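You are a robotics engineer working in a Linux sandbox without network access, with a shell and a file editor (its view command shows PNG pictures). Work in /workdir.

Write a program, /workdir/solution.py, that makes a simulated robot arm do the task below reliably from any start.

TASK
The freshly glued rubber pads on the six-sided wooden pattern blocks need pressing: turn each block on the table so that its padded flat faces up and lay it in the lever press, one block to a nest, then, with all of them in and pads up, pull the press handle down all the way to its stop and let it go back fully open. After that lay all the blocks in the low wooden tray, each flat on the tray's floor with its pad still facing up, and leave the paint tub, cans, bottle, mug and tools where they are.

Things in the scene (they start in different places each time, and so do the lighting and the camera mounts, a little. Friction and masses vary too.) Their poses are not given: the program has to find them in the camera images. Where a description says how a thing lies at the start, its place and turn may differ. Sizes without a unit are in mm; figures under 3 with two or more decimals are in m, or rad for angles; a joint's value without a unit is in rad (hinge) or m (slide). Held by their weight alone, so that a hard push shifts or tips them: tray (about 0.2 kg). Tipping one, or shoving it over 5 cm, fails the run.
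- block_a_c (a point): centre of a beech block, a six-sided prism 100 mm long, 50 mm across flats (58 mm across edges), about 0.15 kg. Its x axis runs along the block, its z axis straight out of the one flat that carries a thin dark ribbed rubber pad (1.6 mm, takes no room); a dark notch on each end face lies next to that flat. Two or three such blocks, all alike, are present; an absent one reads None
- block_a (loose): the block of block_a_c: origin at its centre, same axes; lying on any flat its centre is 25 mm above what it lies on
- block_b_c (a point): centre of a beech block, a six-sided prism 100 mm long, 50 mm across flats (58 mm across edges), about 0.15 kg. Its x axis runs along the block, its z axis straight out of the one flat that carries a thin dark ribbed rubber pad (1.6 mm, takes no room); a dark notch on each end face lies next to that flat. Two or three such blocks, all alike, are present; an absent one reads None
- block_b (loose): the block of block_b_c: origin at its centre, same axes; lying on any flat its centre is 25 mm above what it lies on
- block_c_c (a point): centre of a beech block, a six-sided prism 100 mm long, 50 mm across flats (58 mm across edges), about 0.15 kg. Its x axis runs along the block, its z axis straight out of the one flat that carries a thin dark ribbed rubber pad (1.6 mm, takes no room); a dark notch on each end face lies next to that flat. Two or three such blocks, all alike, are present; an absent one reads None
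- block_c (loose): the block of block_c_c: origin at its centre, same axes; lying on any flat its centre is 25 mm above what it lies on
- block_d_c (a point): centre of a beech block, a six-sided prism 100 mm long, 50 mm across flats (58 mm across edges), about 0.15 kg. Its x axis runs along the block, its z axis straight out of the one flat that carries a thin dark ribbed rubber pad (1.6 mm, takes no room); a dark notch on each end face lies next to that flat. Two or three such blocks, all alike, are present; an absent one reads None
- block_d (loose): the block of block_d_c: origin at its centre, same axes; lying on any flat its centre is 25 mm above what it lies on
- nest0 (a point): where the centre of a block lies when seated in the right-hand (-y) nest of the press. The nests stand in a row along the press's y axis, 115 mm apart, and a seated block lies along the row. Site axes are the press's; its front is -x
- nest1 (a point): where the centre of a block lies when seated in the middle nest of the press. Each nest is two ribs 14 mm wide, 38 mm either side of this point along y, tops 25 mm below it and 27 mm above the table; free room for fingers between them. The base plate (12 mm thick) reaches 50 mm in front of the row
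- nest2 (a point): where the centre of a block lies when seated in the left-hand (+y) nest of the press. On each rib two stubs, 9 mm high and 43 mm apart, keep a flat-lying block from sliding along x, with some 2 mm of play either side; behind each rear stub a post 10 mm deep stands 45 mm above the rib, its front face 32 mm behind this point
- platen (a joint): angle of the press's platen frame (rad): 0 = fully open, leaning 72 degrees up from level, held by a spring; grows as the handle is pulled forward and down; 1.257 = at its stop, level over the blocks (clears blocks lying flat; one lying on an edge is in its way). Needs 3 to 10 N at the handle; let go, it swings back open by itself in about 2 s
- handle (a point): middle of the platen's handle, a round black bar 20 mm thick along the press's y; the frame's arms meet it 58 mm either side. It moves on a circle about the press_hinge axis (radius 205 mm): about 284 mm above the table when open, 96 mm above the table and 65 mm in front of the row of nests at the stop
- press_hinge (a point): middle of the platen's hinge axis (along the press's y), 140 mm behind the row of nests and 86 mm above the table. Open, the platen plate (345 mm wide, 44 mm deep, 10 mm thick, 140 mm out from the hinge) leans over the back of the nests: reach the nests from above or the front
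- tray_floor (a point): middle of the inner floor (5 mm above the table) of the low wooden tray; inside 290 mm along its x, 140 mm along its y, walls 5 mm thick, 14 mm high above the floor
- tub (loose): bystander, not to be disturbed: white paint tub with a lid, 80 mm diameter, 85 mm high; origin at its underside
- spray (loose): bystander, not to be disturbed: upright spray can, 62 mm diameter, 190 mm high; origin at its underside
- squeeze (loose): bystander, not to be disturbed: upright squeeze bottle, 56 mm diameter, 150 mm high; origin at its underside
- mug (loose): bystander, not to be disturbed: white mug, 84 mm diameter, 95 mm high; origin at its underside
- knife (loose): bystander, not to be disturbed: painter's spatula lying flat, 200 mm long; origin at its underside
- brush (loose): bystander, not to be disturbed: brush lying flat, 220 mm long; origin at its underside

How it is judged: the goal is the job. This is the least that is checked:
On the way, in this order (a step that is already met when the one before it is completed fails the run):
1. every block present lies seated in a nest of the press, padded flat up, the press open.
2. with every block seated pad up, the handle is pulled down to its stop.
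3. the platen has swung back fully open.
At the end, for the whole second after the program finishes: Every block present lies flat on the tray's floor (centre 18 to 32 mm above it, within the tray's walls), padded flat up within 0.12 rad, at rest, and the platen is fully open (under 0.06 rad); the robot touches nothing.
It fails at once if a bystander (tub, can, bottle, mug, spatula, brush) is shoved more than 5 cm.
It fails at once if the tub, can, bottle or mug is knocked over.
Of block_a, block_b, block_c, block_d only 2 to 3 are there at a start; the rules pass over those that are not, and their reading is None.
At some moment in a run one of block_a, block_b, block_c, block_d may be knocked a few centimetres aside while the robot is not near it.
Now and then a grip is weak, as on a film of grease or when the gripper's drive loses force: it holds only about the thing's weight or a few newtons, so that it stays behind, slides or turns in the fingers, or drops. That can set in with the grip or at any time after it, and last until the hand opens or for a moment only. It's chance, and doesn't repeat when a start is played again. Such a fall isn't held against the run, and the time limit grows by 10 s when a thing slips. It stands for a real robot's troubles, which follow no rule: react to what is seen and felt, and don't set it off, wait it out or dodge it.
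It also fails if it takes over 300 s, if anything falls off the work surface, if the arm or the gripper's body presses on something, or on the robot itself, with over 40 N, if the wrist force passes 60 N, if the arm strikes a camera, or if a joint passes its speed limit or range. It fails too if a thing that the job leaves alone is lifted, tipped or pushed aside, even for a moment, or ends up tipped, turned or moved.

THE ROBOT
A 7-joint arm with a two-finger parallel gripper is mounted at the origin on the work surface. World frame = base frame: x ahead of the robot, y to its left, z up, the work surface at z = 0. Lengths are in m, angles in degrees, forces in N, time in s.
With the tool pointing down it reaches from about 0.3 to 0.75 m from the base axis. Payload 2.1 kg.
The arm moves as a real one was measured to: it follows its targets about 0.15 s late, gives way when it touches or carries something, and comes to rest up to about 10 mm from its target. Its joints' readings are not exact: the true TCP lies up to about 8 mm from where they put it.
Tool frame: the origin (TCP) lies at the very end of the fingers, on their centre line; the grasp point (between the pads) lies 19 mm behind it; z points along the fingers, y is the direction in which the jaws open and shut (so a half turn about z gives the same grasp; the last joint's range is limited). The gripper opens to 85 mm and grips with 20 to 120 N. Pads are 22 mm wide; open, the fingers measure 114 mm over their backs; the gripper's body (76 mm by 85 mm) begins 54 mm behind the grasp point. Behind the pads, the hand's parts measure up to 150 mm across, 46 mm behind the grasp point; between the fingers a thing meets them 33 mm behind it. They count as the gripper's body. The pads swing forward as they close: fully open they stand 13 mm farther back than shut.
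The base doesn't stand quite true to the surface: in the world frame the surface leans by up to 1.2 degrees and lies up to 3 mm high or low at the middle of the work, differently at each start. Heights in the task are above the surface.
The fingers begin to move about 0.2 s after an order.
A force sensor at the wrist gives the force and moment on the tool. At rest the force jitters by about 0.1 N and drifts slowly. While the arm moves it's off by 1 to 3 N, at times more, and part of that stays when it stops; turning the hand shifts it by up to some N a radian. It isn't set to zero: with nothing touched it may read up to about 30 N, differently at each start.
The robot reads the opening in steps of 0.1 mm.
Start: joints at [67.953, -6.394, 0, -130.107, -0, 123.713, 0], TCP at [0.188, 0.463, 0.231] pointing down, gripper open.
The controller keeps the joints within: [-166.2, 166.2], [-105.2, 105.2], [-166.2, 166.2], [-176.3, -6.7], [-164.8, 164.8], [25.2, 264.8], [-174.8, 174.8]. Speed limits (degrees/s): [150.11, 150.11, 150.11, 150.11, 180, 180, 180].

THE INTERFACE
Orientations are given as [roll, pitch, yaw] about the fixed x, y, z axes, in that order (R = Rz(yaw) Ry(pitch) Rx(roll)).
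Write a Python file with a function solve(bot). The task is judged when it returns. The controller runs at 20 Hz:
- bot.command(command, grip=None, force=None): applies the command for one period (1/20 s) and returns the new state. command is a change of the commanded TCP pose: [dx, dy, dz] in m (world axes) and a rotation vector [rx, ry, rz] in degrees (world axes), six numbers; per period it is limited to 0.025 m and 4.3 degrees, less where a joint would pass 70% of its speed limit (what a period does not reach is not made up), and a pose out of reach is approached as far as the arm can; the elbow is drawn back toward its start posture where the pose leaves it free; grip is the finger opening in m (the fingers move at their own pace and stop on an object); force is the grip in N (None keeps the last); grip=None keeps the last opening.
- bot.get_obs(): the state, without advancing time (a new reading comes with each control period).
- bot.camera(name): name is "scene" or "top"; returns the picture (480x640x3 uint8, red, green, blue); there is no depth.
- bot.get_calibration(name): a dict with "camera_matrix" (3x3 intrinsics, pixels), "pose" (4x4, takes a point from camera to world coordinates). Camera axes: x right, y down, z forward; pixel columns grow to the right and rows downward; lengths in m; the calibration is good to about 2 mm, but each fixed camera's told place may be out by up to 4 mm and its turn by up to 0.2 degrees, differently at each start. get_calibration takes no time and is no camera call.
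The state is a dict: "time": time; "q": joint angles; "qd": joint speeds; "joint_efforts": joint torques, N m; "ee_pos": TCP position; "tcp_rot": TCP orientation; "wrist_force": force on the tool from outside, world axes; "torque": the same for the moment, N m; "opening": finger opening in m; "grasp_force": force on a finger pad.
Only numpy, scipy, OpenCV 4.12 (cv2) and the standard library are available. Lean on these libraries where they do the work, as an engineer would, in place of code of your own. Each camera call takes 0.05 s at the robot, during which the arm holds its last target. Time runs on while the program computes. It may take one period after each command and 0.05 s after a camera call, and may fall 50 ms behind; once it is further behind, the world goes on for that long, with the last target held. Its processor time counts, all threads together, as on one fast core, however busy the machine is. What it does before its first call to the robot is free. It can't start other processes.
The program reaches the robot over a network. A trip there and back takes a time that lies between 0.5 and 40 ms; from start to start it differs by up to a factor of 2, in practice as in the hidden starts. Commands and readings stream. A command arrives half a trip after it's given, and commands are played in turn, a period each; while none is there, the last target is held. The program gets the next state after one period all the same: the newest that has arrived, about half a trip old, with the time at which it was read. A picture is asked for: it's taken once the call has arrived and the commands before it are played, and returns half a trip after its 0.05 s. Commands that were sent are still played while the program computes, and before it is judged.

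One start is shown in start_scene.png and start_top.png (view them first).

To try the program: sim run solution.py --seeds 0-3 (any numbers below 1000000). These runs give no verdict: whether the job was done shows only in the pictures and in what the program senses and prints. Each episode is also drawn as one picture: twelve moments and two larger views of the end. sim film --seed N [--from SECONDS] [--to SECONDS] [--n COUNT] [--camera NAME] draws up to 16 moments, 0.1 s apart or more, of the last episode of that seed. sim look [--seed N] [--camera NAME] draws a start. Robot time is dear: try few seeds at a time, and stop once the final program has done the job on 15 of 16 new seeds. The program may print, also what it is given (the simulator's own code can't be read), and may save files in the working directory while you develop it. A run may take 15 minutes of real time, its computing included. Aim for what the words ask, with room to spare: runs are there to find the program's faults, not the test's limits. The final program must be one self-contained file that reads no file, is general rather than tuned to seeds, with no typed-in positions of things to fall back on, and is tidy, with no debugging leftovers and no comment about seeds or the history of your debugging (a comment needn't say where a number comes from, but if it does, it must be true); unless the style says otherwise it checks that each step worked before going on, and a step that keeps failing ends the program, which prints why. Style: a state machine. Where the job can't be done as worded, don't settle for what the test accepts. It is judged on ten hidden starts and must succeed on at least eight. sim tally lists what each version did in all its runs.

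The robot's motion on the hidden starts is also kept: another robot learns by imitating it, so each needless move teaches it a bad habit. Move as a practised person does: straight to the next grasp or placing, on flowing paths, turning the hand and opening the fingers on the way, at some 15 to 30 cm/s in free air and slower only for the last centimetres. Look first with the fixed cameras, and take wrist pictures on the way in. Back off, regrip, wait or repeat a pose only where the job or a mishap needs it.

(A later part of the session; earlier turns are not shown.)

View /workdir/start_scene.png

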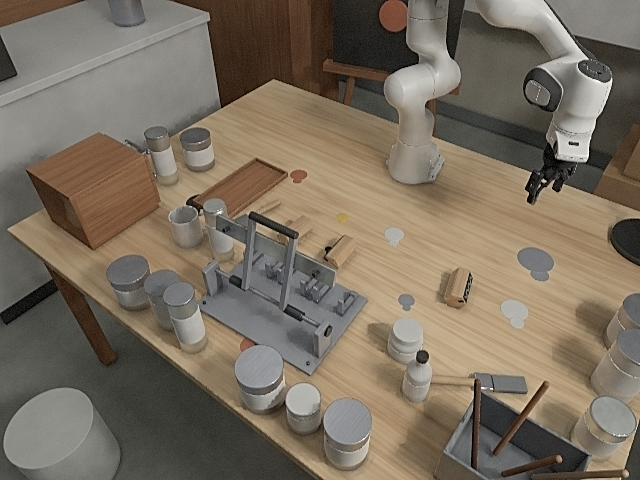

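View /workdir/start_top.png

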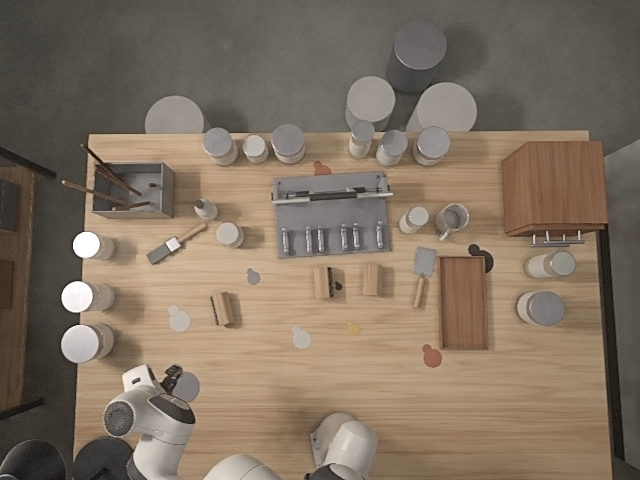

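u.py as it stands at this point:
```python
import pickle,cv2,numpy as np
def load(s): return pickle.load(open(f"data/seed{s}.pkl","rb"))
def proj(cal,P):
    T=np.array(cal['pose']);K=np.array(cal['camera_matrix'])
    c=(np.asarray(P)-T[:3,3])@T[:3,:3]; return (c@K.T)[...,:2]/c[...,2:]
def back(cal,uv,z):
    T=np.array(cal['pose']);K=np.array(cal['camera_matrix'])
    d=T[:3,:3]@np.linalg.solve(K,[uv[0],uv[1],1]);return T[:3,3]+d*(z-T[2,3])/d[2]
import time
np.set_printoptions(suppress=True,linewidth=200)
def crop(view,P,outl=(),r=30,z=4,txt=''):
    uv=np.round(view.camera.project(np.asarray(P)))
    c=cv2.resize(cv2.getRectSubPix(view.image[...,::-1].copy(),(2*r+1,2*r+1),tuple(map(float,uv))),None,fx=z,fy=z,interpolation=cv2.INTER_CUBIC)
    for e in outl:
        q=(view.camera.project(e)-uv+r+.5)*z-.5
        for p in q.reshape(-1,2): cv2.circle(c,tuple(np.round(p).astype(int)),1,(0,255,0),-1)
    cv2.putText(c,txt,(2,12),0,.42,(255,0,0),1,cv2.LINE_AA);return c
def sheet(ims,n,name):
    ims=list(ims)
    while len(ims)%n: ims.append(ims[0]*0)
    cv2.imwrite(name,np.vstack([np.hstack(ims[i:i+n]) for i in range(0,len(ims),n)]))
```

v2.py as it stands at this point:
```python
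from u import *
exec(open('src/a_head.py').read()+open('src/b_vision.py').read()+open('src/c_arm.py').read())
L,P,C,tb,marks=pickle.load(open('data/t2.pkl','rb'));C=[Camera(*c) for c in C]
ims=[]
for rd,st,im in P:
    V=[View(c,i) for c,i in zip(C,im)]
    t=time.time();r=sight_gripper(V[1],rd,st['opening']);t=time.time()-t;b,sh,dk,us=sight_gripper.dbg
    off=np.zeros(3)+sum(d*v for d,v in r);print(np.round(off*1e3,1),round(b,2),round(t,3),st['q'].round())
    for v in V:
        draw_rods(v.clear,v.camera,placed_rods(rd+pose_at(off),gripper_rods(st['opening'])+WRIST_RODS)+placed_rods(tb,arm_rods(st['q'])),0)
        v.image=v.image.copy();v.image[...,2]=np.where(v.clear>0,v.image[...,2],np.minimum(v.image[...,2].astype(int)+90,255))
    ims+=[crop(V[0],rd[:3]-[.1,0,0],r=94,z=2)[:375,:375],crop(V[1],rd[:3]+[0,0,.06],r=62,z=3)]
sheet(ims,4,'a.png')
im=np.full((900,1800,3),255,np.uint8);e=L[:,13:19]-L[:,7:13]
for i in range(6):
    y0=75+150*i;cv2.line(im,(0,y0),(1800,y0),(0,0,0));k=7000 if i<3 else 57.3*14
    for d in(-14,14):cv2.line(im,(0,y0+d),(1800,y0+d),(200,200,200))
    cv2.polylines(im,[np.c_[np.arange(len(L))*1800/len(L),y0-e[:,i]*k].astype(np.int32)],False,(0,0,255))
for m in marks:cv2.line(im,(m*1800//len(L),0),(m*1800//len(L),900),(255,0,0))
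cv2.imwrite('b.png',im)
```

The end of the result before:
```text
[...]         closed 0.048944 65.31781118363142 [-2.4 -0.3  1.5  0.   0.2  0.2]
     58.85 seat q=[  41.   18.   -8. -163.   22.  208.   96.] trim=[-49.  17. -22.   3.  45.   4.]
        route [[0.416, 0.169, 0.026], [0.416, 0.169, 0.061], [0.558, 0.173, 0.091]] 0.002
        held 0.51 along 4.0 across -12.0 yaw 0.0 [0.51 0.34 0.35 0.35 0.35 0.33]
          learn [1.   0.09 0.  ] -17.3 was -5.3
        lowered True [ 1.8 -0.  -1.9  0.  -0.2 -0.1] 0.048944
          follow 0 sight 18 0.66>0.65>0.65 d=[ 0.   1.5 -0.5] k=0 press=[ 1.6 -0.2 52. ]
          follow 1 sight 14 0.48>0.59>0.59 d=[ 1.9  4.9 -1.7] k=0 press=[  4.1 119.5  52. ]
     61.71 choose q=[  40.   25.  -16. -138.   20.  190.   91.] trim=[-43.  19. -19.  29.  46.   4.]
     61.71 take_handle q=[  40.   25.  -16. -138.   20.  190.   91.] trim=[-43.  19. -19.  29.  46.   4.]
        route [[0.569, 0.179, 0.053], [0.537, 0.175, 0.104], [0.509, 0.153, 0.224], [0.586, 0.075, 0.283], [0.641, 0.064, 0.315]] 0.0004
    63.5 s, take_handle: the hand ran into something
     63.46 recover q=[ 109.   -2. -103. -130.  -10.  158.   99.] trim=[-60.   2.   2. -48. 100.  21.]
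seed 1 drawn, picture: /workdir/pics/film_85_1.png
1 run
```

```bash
cd /workdir; cat > w0.py <<'E'
from u import *
import sys
exec(''.join(open(f'src/{n}.py').read() for n in('a_head','b_vision','c_arm','d_job')))
def loadrun(s):
    L,P,C,tb,pr,tr,cal=pickle.load(open(f'data/run{s}.pkl','rb'));return L,P,[Camera(*c) for c in C],tb,pr,tr
def dump(L,a,b,st=1):
    for r in L[(L[:,0]>=a)&(L[:,0]<=b)][::st]:
        k=np.array([1e3]*3+[57.3]*3)
        print(f"{r[0]:.2f}",(r[13:19]*k).round(0),'miss',((r[7:13]-r[13:19])*k).round(1),'trim',(r[19:22]*1e3).round(),'F',r[25:28].round(1),f"{r[28]*1e3:.1f} {r[29]:.0f}",r[30:].round())
E
cat > w1.py <<'E'
from w0 import *
L,P,C,tb,pr,tr=loadrun(sys.argv[1]);ims=[]
a,b=(float(sys.argv[2]),float(sys.argv[3])) if len(sys.argv)>2 else (0,999)
for st,pose,im in P[1:]:
  if a<=st['time']<=b:
    for c,i in zip(C,im): ims.append(crop(View(c,i),pose[:3],r=38,z=4,txt=f"{st['time']:.1f}"))
sheet(ims[:36],6,'a.png')
E
python3 w1.py 1 14 48; python3 -c "
from w0 import *
L=loadrun(1)[0];dump(L,61.7,64,2);print();dump(L,44.3,46,2);print();dump(L,18.7,22.2,2);print();dump(L,27,28.1)"
```

View /workdir/a.png

View /workdir/pics/film_85_1.png

```text
Traceback (most recent call last):
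  File "/workdir/w1.py", line 2, in <module>
    L,P,C,tb,pr,tr=loadrun(sys.argv[1]);ims=[]
                   ~~~~~~~^^^^^^^^^^^^^
  File "/workdir/w0.py", line 5, in loadrun
    L,P,C,tb,pr,tr,cal=pickle.load(open(f'data/run{s}.pkl','rb'));return L,P,[Camera(*c) for c in C],tb,pr,tr
                                   ~~~~^^^^^^^^^^^^^^^^^^^^^^^^^
FileNotFoundError: [Errno 2] No such file or directory: 'data/run1.pkl'
Traceback (most recent call last):
  File "<string>", line 3, in <module>
    L=loadrun(1)[0];dump(L,61.7,64,2);print();dump(L,44.3,46,2);print();dump(L,18.7,22.2,2);print();dump(L,27,28.1)
      ~~~~~~~^^^
  File "/workdir/w0.py", line 5, in loadrun
    L,P,C,tb,pr,tr,cal=pickle.load(open(f'data/run{s}.pkl','rb'));return L,P,[Camera(*c) for c in C],tb,pr,tr
                                   ~~~~^^^^^^^^^^^^^^^^^^^^^^^^^
FileNotFoundError: [Errno 2] No such file or directory: 'data/run1.pkl'
```

```text
The path /workdir/a.png does not exist. Please provide a valid path.
```

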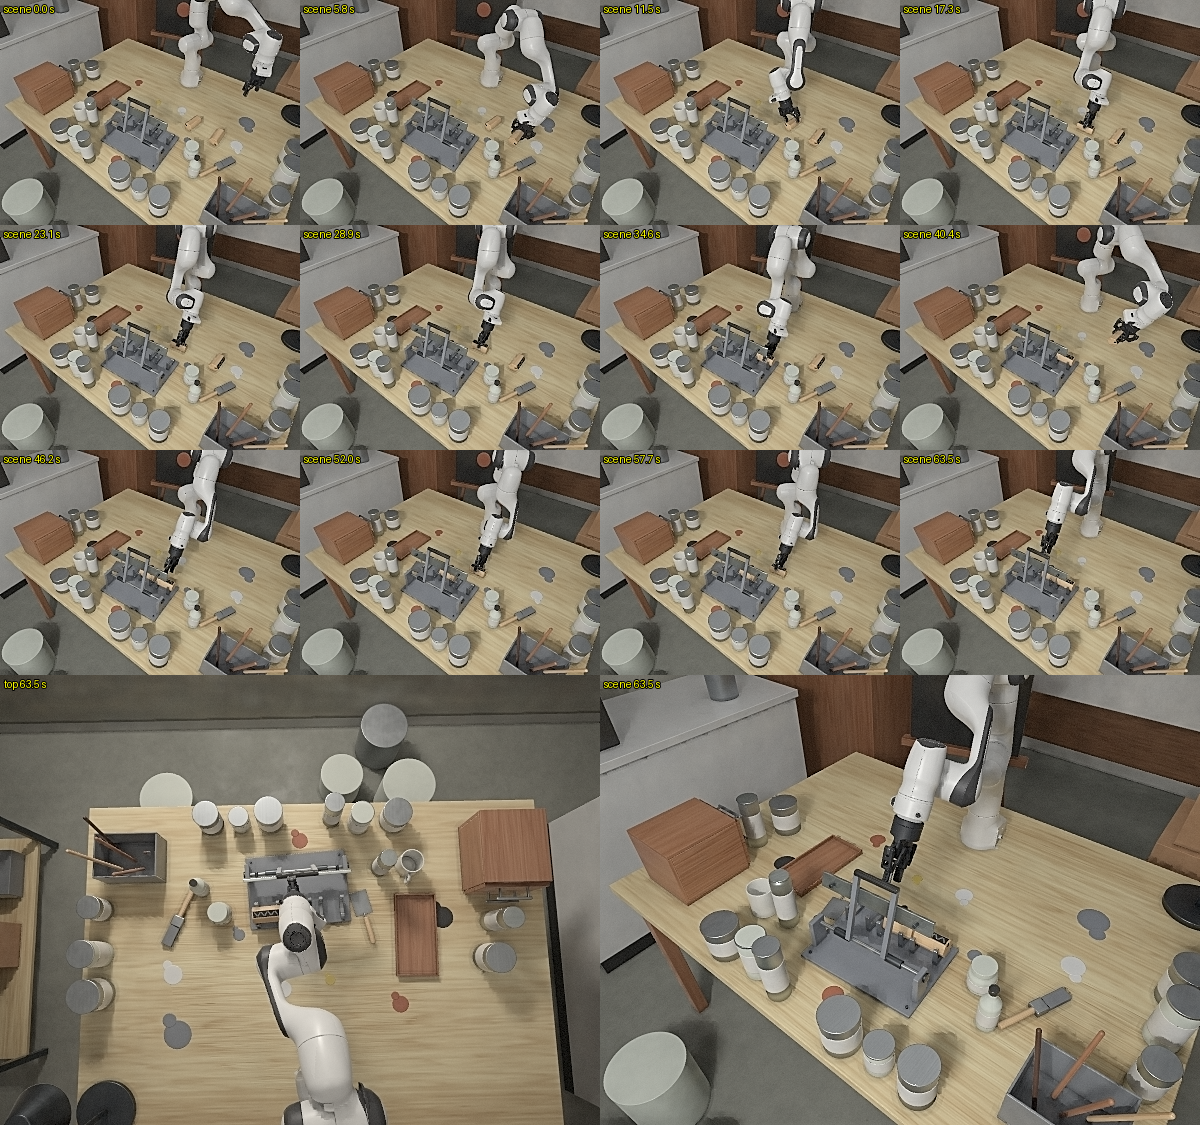

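```bash
cd /workdir; cat > k.py <<'E'
from w0 import *
LK=[(0,0.333,0),(0,0,-90),(0,0.316,90),(0.0825,0,90),(-0.0825,0.384,-90),(0,0,90),(0.088,0,90)]
Q0=np.radians([67.953,-6.394,0,-130.107,0,123.713,0])
def fk(q,tl=.2698):
    T=np.eye(4);F=[]
    for (a,d,al),t in zip(LK,q):
        ca,sa,c,s=np.cos(np.radians(al)),np.sin(np.radians(al)),np.cos(t),np.sin(t)
        T=T@np.array([[c,-s,0,a],[s*ca,c*ca,-sa,-d*sa],[s*sa,c*sa,ca,d*ca],[0,0,0,1]]);F.append(T)
    F=np.array(F);p=T[:3,3]+T[:3,2]*tl
    return p,T[:3,:3],np.r_[np.cross(F[:,:3,2],p-F[:,:3,3]).T,F[:,:3,2].T]
def ik(q,p,R,k,lam,it=3):
    for i in range(it):
        a,B,J=fk(q);e=np.r_[p-a,Rotation.from_matrix(R@B.T).as_rotvec()]
        Jp=J.T@np.linalg.inv(J@J.T+lam**2*np.eye(6));q=q+Jp@e+(i==0)*k*(np.eye(7)-np.linalg.pinv(J)@J)@(Q0-q)
    return q
if __name__=='__main__':
    L,_,_=pickle.load(open('data/t1.pkl','rb'))
    for p,R,o in L[::60]: print(fk(np.radians(o['q']))[0]-o['ee_pos'])
    Q=np.array([o['q'] for _,_,o in L])
    for k in (0,.005,.01,.02,.05,.1):
      for lam in (.001,.02):
        q=Q0;S=[]
        for p,R,o in L: q=ik(q,p,R,k,lam);S.append(np.degrees(q))
        S=np.array(S);print(k,lam,np.abs(S[:-3]-Q[3:]).mean(0).round(1))
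    for i in range(0,len(L),7):
        q=np.radians(Q[i]);n=null_space(fk(q)[2])[:,0];n*=np.sign(n[0]);print(i,Q[i].round(1),n.round(2),'null vel',(n@L[i][2]['qd']).round(1),'pull',np.degrees(n@(Q0-q)).round(1))
E
python3 k.py
```

```text
[0.00000104 0.00000293 0.0106    ]
[0.0000979  0.00002148 0.01059953]
[-0.00280654 -0.00057832  0.01020534]
[-0.00004313 -0.00446638  0.00961299]
[-0.00011883 -0.00557645  0.00901383]
0 0.001 [46.5 14.1 48.3  1.4 15.7  6.4 11. ]
0 0.02 [46.1 14.2 48.1  1.4 16.1  6.5 11.3]
0.005 0.001 [43.6 16.  46.4  1.5 20.6  6.7 14.6]
0.005 0.02 [43.5 16.1 46.3  1.5 20.8  6.7 14.7]
0.01 0.001 [42.4 17.3 45.7  1.5 23.7  6.7 16.9]
0.01 0.02 [42.3 17.4 45.7  1.5 23.9  6.7 17. ]
0.02 0.001 [41.2 18.8 45.2  1.4 27.4  6.4 19.5]
0.02 0.02 [41.2 18.8 45.2  1.5 27.4  6.4 19.6]
0.05 0.001 [40.3 20.3 45.1  1.5 31.3  6.1 22.5]
0.05 0.02 [40.3 20.3 45.1  1.5 31.3  6.1 22.5]
0.1 0.001 [40.  20.9 45.1  1.6 33.2  6.  24. ]
0.1 0.02 [39.9 20.9 45.   1.6 33.2  6.  23.9]
0 [  68.    -6.4    0.  -130.2   -0.   123.7    0. ] [ 0.71  0.   -0.7   0.   -0.09 -0.    0.07] null vel -0.0 pull -0.0
7 [  67.8   -6.4   -0.3 -130.4    0.   123.7    0. ] [ 0.71 -0.   -0.7  -0.   -0.09  0.    0.07] null vel 0.8 pull -0.1
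14 [  64.8   -6.4   -2.8 -133.    -0.   124.7    3.4] [ 0.71 -0.   -0.7   0.   -0.09 -0.    0.07] null vel -1.7 pull 0.0
21 [  58.1   -6.4   -7.4 -138.2   -0.3  129.9   11.4] [ 0.7  -0.01 -0.7   0.   -0.1  -0.    0.08] null vel -3.7 pull 0.9
28 [  50.5   -4.1  -11.8 -140.7   -0.4  135.6   20.5] [ 0.7  -0.01 -0.7   0.   -0.07 -0.    0.05] null vel -5.3 pull 2.8
35 [  45.5    0.2  -13.6 -139.9   -0.4  139.2   27.1] [ 0.71  0.   -0.71 -0.    0.    0.   -0.  ] null vel -6.8 pull 6.3
42 [  44.1    1.5  -13.5 -139.    -0.4  139.6   29.5] [ 0.71  0.   -0.71 -0.    0.03  0.   -0.02] null vel -3.6 pull 8.0
49 [  42.8    1.5  -12.1 -139.    -0.4  139.6   29.8] [ 0.71  0.   -0.71 -0.    0.03  0.   -0.02] null vel -5.6 pull 9.8
56 [  41.4    1.5  -10.7 -139.    -0.4  139.6   29.8] [ 0.71  0.   -0.71 -0.    0.03  0.   -0.02] null vel -3.0 pull 11.9
63 [  39.6    1.5  -10.  -140.1    5.3  142.1   25.7] [ 0.71  0.   -0.71  0.    0.03 -0.   -0.02] null vel -4.4 pull 13.4
70 [  35.7    1.5  -10.  -144.5   33.5  147.8   -2. ] [ 0.71  0.   -0.71  0.    0.03 -0.01 -0.02] null vel -3.7 pull 15.0
77 [  32.5    2.3   -9.4 -145.8   54.7  147.8  -23.7] [ 0.71  0.01 -0.71  0.    0.03 -0.02 -0.02] null vel -5.4 pull 16.6
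84 [  31.3    2.5   -8.  -145.8   56.3  147.8  -25.4] [ 0.71  0.01 -0.71  0.    0.04 -0.02 -0.02] null vel -4.6 pull 18.3
91 [  30.2    2.5   -7.  -145.8   56.3  147.8  -25.4] [ 0.71  0.   -0.71  0.    0.04 -0.02 -0.02] null vel -4.1 pull 19.8
98 [  29.1    2.5   -6.1 -145.8   56.3  147.8  -26.1] [ 0.71  0.   -0.71  0.    0.04 -0.02 -0.02] null vel -2.7 pull 21.2
105 [  26.     1.9   -6.3 -146.    47.3  147.9  -30.9] [ 0.71  0.   -0.71  0.    0.03 -0.02 -0.02] null vel -7.4 pull 23.5
112 [  20.8   -3.3   -8.8 -151.3   26.4  152.6  -43. ] [ 0.7  -0.01 -0.71 -0.01 -0.08  0.02  0.06] null vel -3.7 pull 30.6
119 [  13.4   -8.4  -13.2 -159.7    8.3  165.1  -64.4] [ 0.61 -0.02 -0.68 -0.01 -0.33  0.01  0.23] null vel -3.4 pull 41.3
126 [  15.4   -9.2  -25.6 -165.5    4.   180.2  -91.6] [ 0.25 -0.02 -0.43 -0.01 -0.7   0.01  0.51] null vel 2.5 pull 51.3
133 [  26.2   -9.3  -39.3 -166.5    2.7  185.1 -101.5] [ 0.03 -0.    0.17  0.01  0.79 -0.   -0.59] null vel 1.7 pull -53.6
140 [  27.2   -9.3  -40.1 -166.5    2.7  185.3 -102.2] [ 0.04 -0.    0.16  0.01  0.79 -0.   -0.59] null vel 0.5 pull -54.0
147 [  27.2   -9.3  -40.1 -166.5    2.7  185.3 -102.3] [ 0.04 -0.    0.16  0.01  0.79 -0.   -0.59] null vel 0.0 pull -54.1
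154 [  27.2   -9.3  -40.1 -166.5    3.2  185.3 -101.9] [ 0.04 -0.    0.16  0.01  0.79 -0.   -0.59] null vel 2.0 pull -54.1
161 [  24.4   -9.3  -36.3 -163.8    9.7  175.7  -93.4] [ 0.38 -0.05 -0.53 -0.02 -0.61  0.02  0.44] null vel -11.5 pull 43.0
168 [  21.9   -4.6  -35.6 -156.6   24.3  158.9  -83.1] [ 0.68 -0.04 -0.71 -0.01 -0.17  0.03  0.12] null vel -16.9 pull 18.7
175 [  15.2    5.4  -33.4 -148.7   38.1  143.2  -73.2] [ 0.7   0.05 -0.69  0.01  0.11 -0.05 -0.08] null vel -19.0 pull 4.7
182 [   7.1   12.5  -29.4 -143.8   44.7  133.9  -65.3] [ 0.69  0.09 -0.68  0.02  0.19 -0.11 -0.12] null vel -20.0 pull 5.2
189 [   1.9   13.5  -24.9 -142.7   45.3  132.6  -62.4] [ 0.69  0.08 -0.68  0.02  0.19 -0.12 -0.12] null vel -16.8 pull 12.1
196 [  -2.1   13.5  -21.  -142.5   45.3  132.6  -61.9] [ 0.69  0.07 -0.68  0.02  0.18 -0.11 -0.12] null vel -14.5 pull 18.3
203 [  -5.9   13.5  -17.4 -142.4   45.3  132.6  -61.8] [ 0.69  0.06 -0.68  0.02  0.18 -0.11 -0.12] null vel -9.5 pull 24.0
210 [  -9.    13.7  -14.4 -142.4   45.3  132.6  -61.8] [ 0.69  0.05 -0.68  0.02  0.18 -0.11 -0.12] null vel -12.0 pull 28.4
217 [ -11.9   14.5  -11.5 -142.3   45.3  133.5  -61.8] [ 0.69  0.04 -0.68  0.02  0.19 -0.12 -0.12] null vel -10.1 pull 31.8
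224 [ -14.6   14.5   -9.1 -142.3   45.1  133.5  -61.8] [ 0.69  0.03 -0.68  0.02  0.19 -0.11 -0.12] null vel -9.9 pull 35.6
231 [ -17.1   14.5   -6.8 -142.3   44.9  133.6  -61.8] [ 0.69  0.03 -0.68  0.02  0.19 -0.11 -0.12] null vel -8.9 pull 39.0
238 [ -19.2   14.5   -4.9 -142.3   44.4  133.7  -61.7] [ 0.69  0.02 -0.68  0.02  0.19 -0.11 -0.12] null vel -7.2 pull 41.9
245 [ -20.3   14.3   -3.5 -142.    42.6  133.8  -60.3] [ 0.69  0.02 -0.68  0.02  0.19 -0.11 -0.13] null vel -5.4 pull 44.0
252 [ -21.2   12.6   -2.5 -141.9   40.9  133.8  -58.4] [ 0.69  0.01 -0.68  0.02  0.17 -0.09 -0.11] null vel -4.9 pull 47.6
259 [ -22.3   12.4   -1.5 -142.1   40.6  133.8  -58.2] [ 0.7   0.01 -0.68  0.02  0.17 -0.09 -0.11] null vel -3.9 pull 49.2
```

```bash
cd /workdir; sed -i 's/tl=.2698/tl=.2804/; s/@(Q0-q)$/@((Q0-q)*np.eye(7)[2])/' k.py; python3 - <<'E'
from k import *
L,_,_=pickle.load(open('data/t1.pkl','rb'))
Q=np.array([o['q'] for _,_,o in L])
for k in (.02,.04,.05,.06,.08,.1):
  for lam,it in ((.001,3),(.02,3),(.05,3),(.05,1)):
    q=Q0;S=[]
    for p,R,o in L: q=ik(q,p,R,k,lam,it);S.append(np.degrees(q))
    S=np.array(S);print(k,lam,it,np.abs(S[:-3]-Q[3:]).mean(0).round(1),np.abs(np.diff(S,axis=0)).max(0).round(1)*20)
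def sim(q,poses,k=.05):
    S=[]
    for P in poses:
        q=ik(q,to_world(P,-GRIP_DEPTH*UP),axes_of(P)@np.diag([1,-1,-1]),k,.001);S.append(q)
    return np.array(S)
L=pickle.load(open('data/t2.pkl','rb'))[0]
S=np.degrees(sim(Q0,L[:260,1:7]))
for i in range(0,250,8):print(i,S[i].round(),L[i+3,30:].round(),(np.abs(S[i+1]-S[i]).max()*20).round())
E
```

```text
0.02 0.001 3 [8.8 1.7 9.2 1.2 5.1 2.8 2.7] [ 46.  40.  74.  32. 102.  64. 100.]
0.02 0.02 3 [8.8 1.7 9.2 1.2 5.1 2.8 2.7] [ 46.  40.  74.  32. 102.  64. 100.]
0.02 0.05 3 [8.7 1.6 9.2 1.2 5.2 2.8 2.8] [ 42.  40.  70.  32. 102.  62. 100.]
0.02 0.05 1 [8.8 1.7 9.3 1.2 5.3 2.8 2.9] [ 38.  44.  62.  32. 102.  62. 100.]
0.04 0.001 3 [3.2 1.2 3.5 1.1 2.4 2.  1.5] [ 60.  32.  88.  30. 102.  60. 100.]
0.04 0.02 3 [3.2 1.2 3.5 1.1 2.5 2.  1.5] [ 60.  32.  88.  30. 102.  60. 100.]
0.04 0.05 3 [3.2 1.2 3.6 1.1 2.6 2.  1.6] [ 54.  32.  82.  30. 102.  60. 100.]
0.04 0.05 1 [3.3 1.2 3.7 1.1 2.7 2.  1.6] [ 46.  34.  72.  30. 102.  60. 100.]
0.05 0.001 3 [2.2 1.1 2.4 1.  1.8 1.9 1.5] [ 64.  30.  92.  30. 102.  58. 100.]
0.05 0.02 3 [2.2 1.1 2.5 1.  1.9 1.9 1.5] [ 64.  30.  92.  30. 102.  58. 100.]
0.05 0.05 3 [2.2 1.1 2.6 1.  2.  1.9 1.5] [ 58.  32.  86.  30. 102.  58. 100.]
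0.05 0.05 1 [2.2 1.1 2.6 1.  2.1 1.9 1.5] [ 50.  32.  76.  30. 102.  58. 100.]
0.06 0.001 3 [2.8 1.  3.  1.  1.6 1.9 1.7] [ 68.  30.  94.  30. 102.  58. 100.]
0.06 0.02 3 [2.7 1.  3.  1.  1.7 1.9 1.7] [ 66.  30.  94.  30. 102.  58. 100.]
0.06 0.05 3 [2.7 1.  2.9 1.  1.8 1.9 1.6] [ 60.  30.  88.  30. 102.  58. 100.]
0.06 0.05 1 [2.5 1.  2.8 1.  1.9 1.9 1.6] [ 52.  32.  78.  30. 102.  58. 100.]
0.08 0.001 3 [4.5 1.  4.7 1.  1.6 1.9 2.1] [ 72.  28.  98.  28. 102.  58. 100.]
0.08 0.02 3 [4.4 1.  4.7 1.  1.7 1.9 2.1] [ 72.  28.  98.  28. 102.  58. 100.]
0.08 0.05 3 [4.3 1.  4.6 1.  1.8 1.9 2. ] [ 64.  28.  92.  30. 102.  58. 100.]
0.08 0.05 1 [4.1 1.  4.4 1.  1.8 1.9 1.9] [ 54.  30.  80.  30. 102.  58. 100.]
0.1 0.001 3 [5.8 1.1 6.  1.  1.7 1.9 2.4] [ 76.  28. 102.  28. 102.  58. 100.]
0.1 0.02 3 [5.7 1.1 5.9 1.  1.7 1.9 2.4] [ 74.  28. 102.  28. 102.  58. 100.]
0.1 0.05 3 [5.6 1.1 5.8 1.  1.8 1.9 2.2] [ 68.  28.  94.  28. 102.  58. 100.]
0.1 0.05 1 [5.4 1.1 5.7 1.  1.8 1.9 2.2] [ 58.  28.  82.  28. 102.  58. 100.]
0 [  68.   -6.    0. -131.   -1.  125.    1.] [  68.   -6.   -0. -130.    0.  124.   -0.] 5.0
8 [  65.  -11.   -3. -138.    3.  127.   -1.] [  64.   -9.   -5. -136.    3.  124.   -2.] 26.0
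16 [  58.  -17.  -10. -147.    8.  131.   -5.] [  59.  -18.  -12. -147.    7.  129.   -6.] 20.0
24 [  49.  -19.  -18. -152.   13.  133.  -12.] [  51.  -18.  -20. -151.   12.  131.  -13.] 23.0
32 [  40.  -16.  -25. -152.   20.  133.  -22.] [  43.  -18.  -29. -152.   17.  132.  -22.] 28.0
40 [  30.   -7.  -31. -148.   31.  131.  -34.] [  36.   -7.  -36. -147.   29.  132.  -33.] 34.0
48 [  22.    3.  -28. -144.   43.  131.  -45.] [  30.    5.  -35. -142.   42.  128.  -45.] 16.0
56 [  17.    4.  -23. -144.   44.  132.  -46.] [  24.    7.  -30. -141.   44.  130.  -46.] 11.0
64 [  13.    6.  -19. -144.   45.  133.  -47.] [  20.    6.  -26. -143.   44.  130.  -46.] 16.0
72 [  10.    9.  -15. -143.   48.  135.  -50.] [  16.   10.  -21. -143.   48.  133.  -50.] 8.0
80 [   7.   10.  -12. -143.   49.  136.  -51.] [  12.   11.  -17. -142.   48.  134.  -51.] 6.0
88 [   5.   10.  -10. -143.   48.  136.  -51.] [   8.   11.  -13. -142.   48.  134.  -51.] 5.0
96 [   4.    8.   -8. -144.   45.  137.  -47.] [   6.   10.  -11. -142.   46.  135.  -49.] 30.0
104 [  10.    3.   -6. -150.   17.  151.  -16.] [  11.    4.   -6. -148.   18.  148.  -17.] 143.0
112 [  18.    5.   -5. -147.  -33.  144.   36.] [  17.    3.   -5. -149.  -28.  147.   30.] 66.0
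120 [  21.    8.   -3. -144.  -42.  137.   47.] [  20.    8.   -4. -143.  -39.  138.   43.] 7.0
128 [  21.    9.   -3. -143.  -44.  136.   49.] [  22.    9.   -4. -143.  -42.  136.   47.] 4.0
136 [  21.   11.   -2. -143.  -45.  137.   50.] [  22.   11.   -4. -142.  -43.  136.   48.] 1.0
144 [  20.   11.   -2. -143.  -45.  137.   50.] [  22.   11.   -4. -142.  -43.  136.   48.] 1.0
152 [  20.    5.   -1. -143.  -42.  133.   46.] [  23.    7.   -4. -141.  -43.  133.   46.] 24.0
160 [  18.    1.   -2. -146.  -52.  142.   32.] [  22.    1.   -5. -145.  -48.  138.   31.] 38.0
168 [  13.    1.   -5. -147.  -67.  158.   16.] [  17.    1.   -8. -147.  -62.  155.   14.] 44.0
176 [   7.    5.   -8. -144.  -76.  176.   -6.] [  11.    5.  -11. -145.  -68.  173.  -10.] 84.0
184 [   6.   15.  -11. -136.  -84.  185.   -9.] [  11.   14.  -14. -140.  -63.  185.  -27.] 53.0
192 [   5.   17.  -10. -134.  -89.  185.   -4.] [  20.   18.  -24. -137.  -62.  188.  -27.] 5.0
200 [   1.   15.   -6. -136.  -78.  183.  -13.] [  15.   16.  -19. -140.  -54.  187.  -34.] 123.0
208 [ -10.    9.   14. -141.  -31.  164.  -39.] [   7.    8.   -2. -142.  -22.  165.  -48.] 82.0
216 [ -10.    7.   16. -137.   -6.  145.  -40.] [   6.    6.    0. -137.   -4.  145.  -44.] 51.0
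224 [ -11.    4.   12. -136.   14.  133.  -39.] [   2.    6.    0. -136.   13.  134.  -40.] 51.0
232 [ -12.    0.    7. -142.   35.  129.  -40.] [  -2.    0.   -3. -141.   31.  127.  -39.] 39.0
240 [ -12.    4.    6. -144.   42.  133.  -44.] [  -3.    4.   -3. -143.   40.  133.  -43.] 4.0
248 [ -10.    4.    5. -144.   42.  133.  -45.] [  -3.    5.   -2. -142.   41.  131.  -44.] 2.0
```

```bash
cd /workdir; cat > k2.py <<'E'
from k import *
LIM=np.radians([150]*4+[180]*3)
def sim(q,wps,sp,name):
    poses=timed(np.array(wps),[sp]*(len(wps)-1));poses=np.r_[poses,[poses[-1]]*20];S=[q]
    for P in poses:
        q=ik(q,to_world(P,-GRIP_DEPTH*UP),axes_of(P)@np.diag([1,-1,-1]),.05,.001,2);S.append(q)
    S=np.array(S);v=np.abs(np.diff(S,axis=0))*20/LIM
    if name:print(f'  {name:8s} peak {v.max():.2f} j{v.max(0).argmax()+1} travel',np.degrees(np.abs(np.diff(S,axis=0)).sum(0)).round(),'end',np.degrees(q).round())
    return q
for px,py in((.575,.06),(.62,0.0)):
 for side in(1,-1):
  for l0,l1 in((30,52),(12,35),(12,20)):
    print(px,side,l0,l1)
    pr=pose_at([px,py,0]);H=lambda p,l=LEAN:pose_at(p,-side*np.pi/2,side*l)
    def hp(e):return backed(H(to_world(pr,handle_point(e)),np.radians(np.interp(e,[HANDLE_SHUT,HANDLE_OPEN],[l1,l0]))),-.009)
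    A=pose_at([.42,.25,.025],0,-side*LEAN);N=H([px,py+.115,.052])
    q=sim(Q0,[pose_at([.188,.463,.241],1.186),A],.28,'');q=sim(q,[A,raised(A,.035),raised(N,.04),N],.28,'nest'*(l0==30))
    q=sim(q,[N,backed(N,.06),H([px-.01,py+.05,.30],np.radians(l0+3)),backed(hp(HANDLE_OPEN),.045),hp(HANDLE_OPEN)],.28,'handle')
    q=sim(q,[hp(e) for e in np.linspace(HANDLE_OPEN,HANDLE_SHUT,12)],.18,'pull')
    S=hp(HANDLE_SHUT);B=S+pose_at([-.075,0,.03]);q=sim(q,[S,B],.28,'back')
    for i,x in enumerate((.09,.01,-.07)):
        N=H([px,py+.115*(0,-1,1)[i],.052]);q=sim(q,[B,backed(B,.06),backed(N,.06),N],.28,'tonest'*(l1==35))
        B=H([.43+x,-.34,.03]);q=sim(q,[N,raised(N,.06),raised(B,.05),B],.28,'tray'*(l1==35))
E
python3 k2.py
```

```text
0.575 1 30 52
  nest     peak 0.50 j1 travel [46. 25. 31. 21. 47. 70. 57.] end [  48.   27.  -26. -139.   12.  190.  105.]
  handle   peak 1.12 j3 travel [155.  37. 153.  32.  50.  42.  42.] end [  59.    7.  -54. -124.    6.  158.   92.]
  pull     peak 1.63 j7 travel [ 44.  23.  46.  38. 174.  52. 174.] end [  16.    7.   -8. -147. -167.  153.  264.]
  back     peak 0.24 j2 travel [ 4. 16.  5. 14.  4.  1.  5.] end [  12.   -8.   -3. -161. -163.  155.  260.]
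0.575 1 12 35
  handle   peak 1.51 j3 travel [166.  51. 164.  46.  68.  70.  49.] end [  34.   14.  -31. -106.    8.  129.   91.]
  pull     peak 2.09 j7 travel [ 39.  33.  42.  61. 153.  61. 146.] end [  -0.   11.    2. -136. -145.  178.  236.]
  back     peak 0.23 j2 travel [ 1. 15.  1. 14.  3.  1.  3.] end [   1.   -4.    1. -150. -143.  179.  234.]
  tonest   peak 0.36 j7 travel [31. 44. 24. 33. 53. 15. 59.] end [ -11.   23.    8. -127. -110.  179.  195.]
  tray     peak 0.74 j1 travel [100.  41.  65.  29.  64.  30. 116.] end [ -86.   42.   41. -127.  -47.  179.   80.]
  tonest   peak 0.79 j1 travel [93. 39. 59. 29. 35. 22. 29.] end [ -13.   22.    3. -144.  -14.  196.   94.]
  tray     peak 0.77 j1 travel [103.  33.  65.  14.  35.  23.  28.] end [ -98.   38.   43. -139.  -47.  183.   73.]
  tonest   peak 1.85 j1 travel [215.  54. 133.  56. 135.  40.  90.] end [  48.   29.  -18. -130.   69.  189.   54.]
  tray     peak 2.45 j1 travel [231.  64. 152.  54. 190.  58. 144.] end [-118.   39.   50. -145.  -64.  181.   77.]
0.575 1 12 20
  handle   peak 1.51 j3 travel [166.  51. 164.  46.  68.  70.  49.] end [  34.   14.  -31. -106.    8.  129.   91.]
  pull     peak 0.30 j4 travel [18. 26. 20. 45. 21. 48. 18.] end [  16.    7.  -10. -150.  -13.  177.  109.]
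  back     peak 0.24 j2 travel [ 7. 16.  8. 13. 16.  3. 12.] end [  10.   -8.   -6. -163.  -24.  174.  117.]
0.575 -1 30 52
  nest     peak 0.48 j5 travel [ 20.  22.  33.  22. 126.  54.  35.] end [  50.   28.  -38. -135.  -47.  190.  -21.]
  handle   peak 0.38 j2 travel [35. 56. 33. 28. 54. 38. 63.] end [  22.    5.  -16. -124.   -4.  158.  -81.]
  pull     peak 1.70 j7 travel [ 29.  19.  20.  40. 162.  54. 163.] end [   6.    7.    2. -147. -166.  153.   82.]
  back     peak 0.24 j2 travel [ 2. 15.  1. 14.  3.  2.  2.] end [   8.   -8.    1. -161. -163.  155.   80.]
0.575 -1 12 35
  handle   peak 0.64 j7 travel [42. 51. 35. 45. 54. 67. 66.] end [  12.   12.   -7. -106.    0.  129.  -85.]
  pull     peak 1.91 j5 travel [ 26.  31.  27.  61. 144.  59. 138.] end [  -5.   11.    6. -136. -143.  177.   54.]
  back     peak 0.23 j2 travel [ 3. 15.  3. 14.  3.  1.  4.] end [  -1.   -4.    3. -150. -144.  179.   55.]
  tonest   peak 0.41 j7 travel [33. 45. 26. 32. 53. 16. 60.] end [ -12.   23.    9. -128. -110.  178.   15.]
  tray     peak 0.74 j1 travel [ 99.  41.  64.  28.  63.  30. 116.] end [ -86.   42.   41. -127.  -47.  179. -100.]
  tonest   peak 0.79 j1 travel [93. 39. 59. 29. 35. 22. 29.] end [ -13.   22.    3. -144.  -14.  196.  -86.]
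  tray     peak 0.77 j1 travel [103.  33.  65.  14.  35.  23.  28.] end [ -98.   38.   43. -139.  -47.  183. -107.]
  tonest   peak 1.85 j1 travel [215.  54. 133.  56. 135.  40.  90.] end [  48.   29.  -18. -130.   69.  189. -126.]
  tray     peak 2.45 j1 travel [231.  64. 152.  54. 190.  58. 144.] end [-118.   39.   50. -145.  -64.  181. -103.]
0.575 -1 12 20
  handle   peak 0.64 j7 travel [42. 51. 35. 45. 54. 67. 66.] end [  12.   12.   -7. -106.    0.  129.  -85.]
  pull     peak 0.30 j4 travel [ 6. 24.  8. 45. 19. 48. 18.] end [   9.    7.   -4. -150.  -19.  177.  -67.]
  back     peak 0.24 j2 travel [ 2. 16.  3. 13.  5.  3.  4.] end [   7.   -8.   -3. -163.  -21.  175.  -65.]
0.62 1 30 52
  nest     peak 0.28 j6 travel [36. 22. 16. 16. 43. 69. 36.] end [  29.   28.  -13. -133.   19.  190.   89.]
  handle   peak 2.65 j5 travel [117.  89. 138.  40. 138.  59.  89.] end [ 109.  -50.  -94. -110.  -72.  130.  131.]
  pull     peak 0.33 j5 travel [24. 25. 27. 37. 79. 10. 43.] end [  86.  -75. -106. -147. -152.  133.  174.]
  back     peak 0.22 j1 travel [16. 18.  9. 15.  2.  7. 14.] end [  74.  -57.  -97. -159. -151.  140.  188.]
0.62 1 12 35
  handle   peak 0.63 j3 travel [71. 49. 67. 51. 47. 70. 33.] end [ 14.  20. -16. -95.   7. 126.  86.]
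  pull     peak 0.59 j3 travel [23. 32. 28. 56. 23. 76. 17.] end [  -5.   16.    6. -151.    5.  202.   85.]
  back     peak 0.22 j4 travel [ 4. 14.  4. 14.  5.  1.  5.] end [  -3.    2.    3. -165.    0.  202.   90.]
  tonest   peak 0.34 j4 travel [ 4. 44.  5. 36.  8. 14.  7.] end [  -0.   26.    1. -136.    3.  192.   87.]
  tray     peak 0.66 j1 travel [89. 31. 52. 17. 21. 17. 32.] end [ -80.   38.   39. -131.  -18.  182.   56.]
  tonest   peak 0.57 j1 travel [70. 27. 44. 20. 15. 13. 25.] end [ -29.   28.   16. -134.   -7.  190.   80.]
  tray     peak 0.57 j1 travel [81. 24. 51. 14. 20. 14. 30.] end [ -96.   35.   44. -141.  -28.  184.   57.]
  tonest   peak 0.97 j1 travel [172.  44. 105.  42.  70.  27.  39.] end [  29.   28.  -10. -131.   39.  189.   71.]
  tray     peak 1.19 j1 travel [187.  43. 118.  41.  88.  36.  42.] end [-115.   35.   49. -148.  -47.  184.   63.]
0.62 1 12 20
  handle   peak 0.63 j3 travel [71. 49. 67. 51. 47. 70. 33.] end [ 14.  20. -16. -95.   7. 126.  86.]
  pull     peak 0.33 j4 travel [ 9. 24. 12. 48. 11. 49.  8.] end [   5.   12.   -4. -143.    5.  175.   86.]
  back     peak 0.23 j2 travel [ 4. 15.  4. 14.  7.  1.  5.] end [   3.   -3.   -3. -157.   -1.  174.   91.]
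0.62 -1 30 52
  nest     peak 0.46 j5 travel [  9.  20.  18.  23. 107.  56.  40.] end [  30.   28.  -23. -132.  -28.  189.  -49.]
  handle   peak 0.31 j2 travel [28. 48. 22. 33. 38. 37. 46.] end [   7.   11.   -7. -115.    3.  156.  -92.]
  pull     peak 0.75 j3 travel [20. 35. 21. 41. 12. 77. 10.] end [  -3.   28.    3. -153.    1.  233.  -92.]
  back     peak 0.22 j4 travel [ 2. 10.  2. 14.  1.  4.  1.] end [  -1.   18.    2. -168.    0.  238.  -91.]
0.62 -1 12 35
  handle   peak 0.55 j3 travel [31. 46. 27. 50. 32. 68. 42.] end [  2.  19.  -2. -95.   1. 126. -91.]
  pull     peak 0.38 j4 travel [ 3. 31.  4. 56.  3. 75.  2.] end [  -1.   16.    1. -151.    1.  202.  -91.]
  back     peak 0.22 j4 travel [ 0. 14.  0. 14.  1.  1.  1.] end [  -0.    2.    0. -165.    0.  202.  -90.]
  tonest   peak 0.34 j4 travel [ 1. 44.  1. 36.  1. 14.  1.] end [  -0.   26.    0. -136.    0.  192.  -90.]
  tray     peak 0.66 j1 travel [90. 31. 53. 17. 20. 17. 32.] end [ -80.   38.   39. -131.  -20.  182. -122.]
  tonest   peak 0.57 j1 travel [71. 27. 45. 20. 15. 13. 25.] end [ -29.   28.   15. -134.   -9.  190.  -98.]
  tray     peak 0.57 j1 travel [81. 24. 51. 14. 20. 14. 30.] end [ -96.   36.   44. -141.  -29.  184. -122.]
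  tonest   peak 0.97 j1 travel [172.  44. 105.  42.  71.  27.  39.] end [  29.   28.  -10. -131.   39.  189. -108.]
  tray     peak 1.18 j1 travel [187.  44. 117.  41.  89.  36.  42.] end [-115.   36.   49. -148.  -48.  184. -116.]
0.62 -1 12 20
  handle   peak 0.55 j3 travel [31. 46. 27. 50. 32. 68. 42.] end [  2.  19.  -2. -95.   1. 126. -91.]
  pull     peak 0.33 j4 travel [ 1. 23.  2. 48.  1. 49.  1.] end [   1.   12.   -1. -143.    1.  175.  -91.]
  back     peak 0.23 j2 travel [ 1. 15.  1. 14.  1.  1.  1.] end [   0.   -3.   -0. -157.   -0.  174.  -90.]
```

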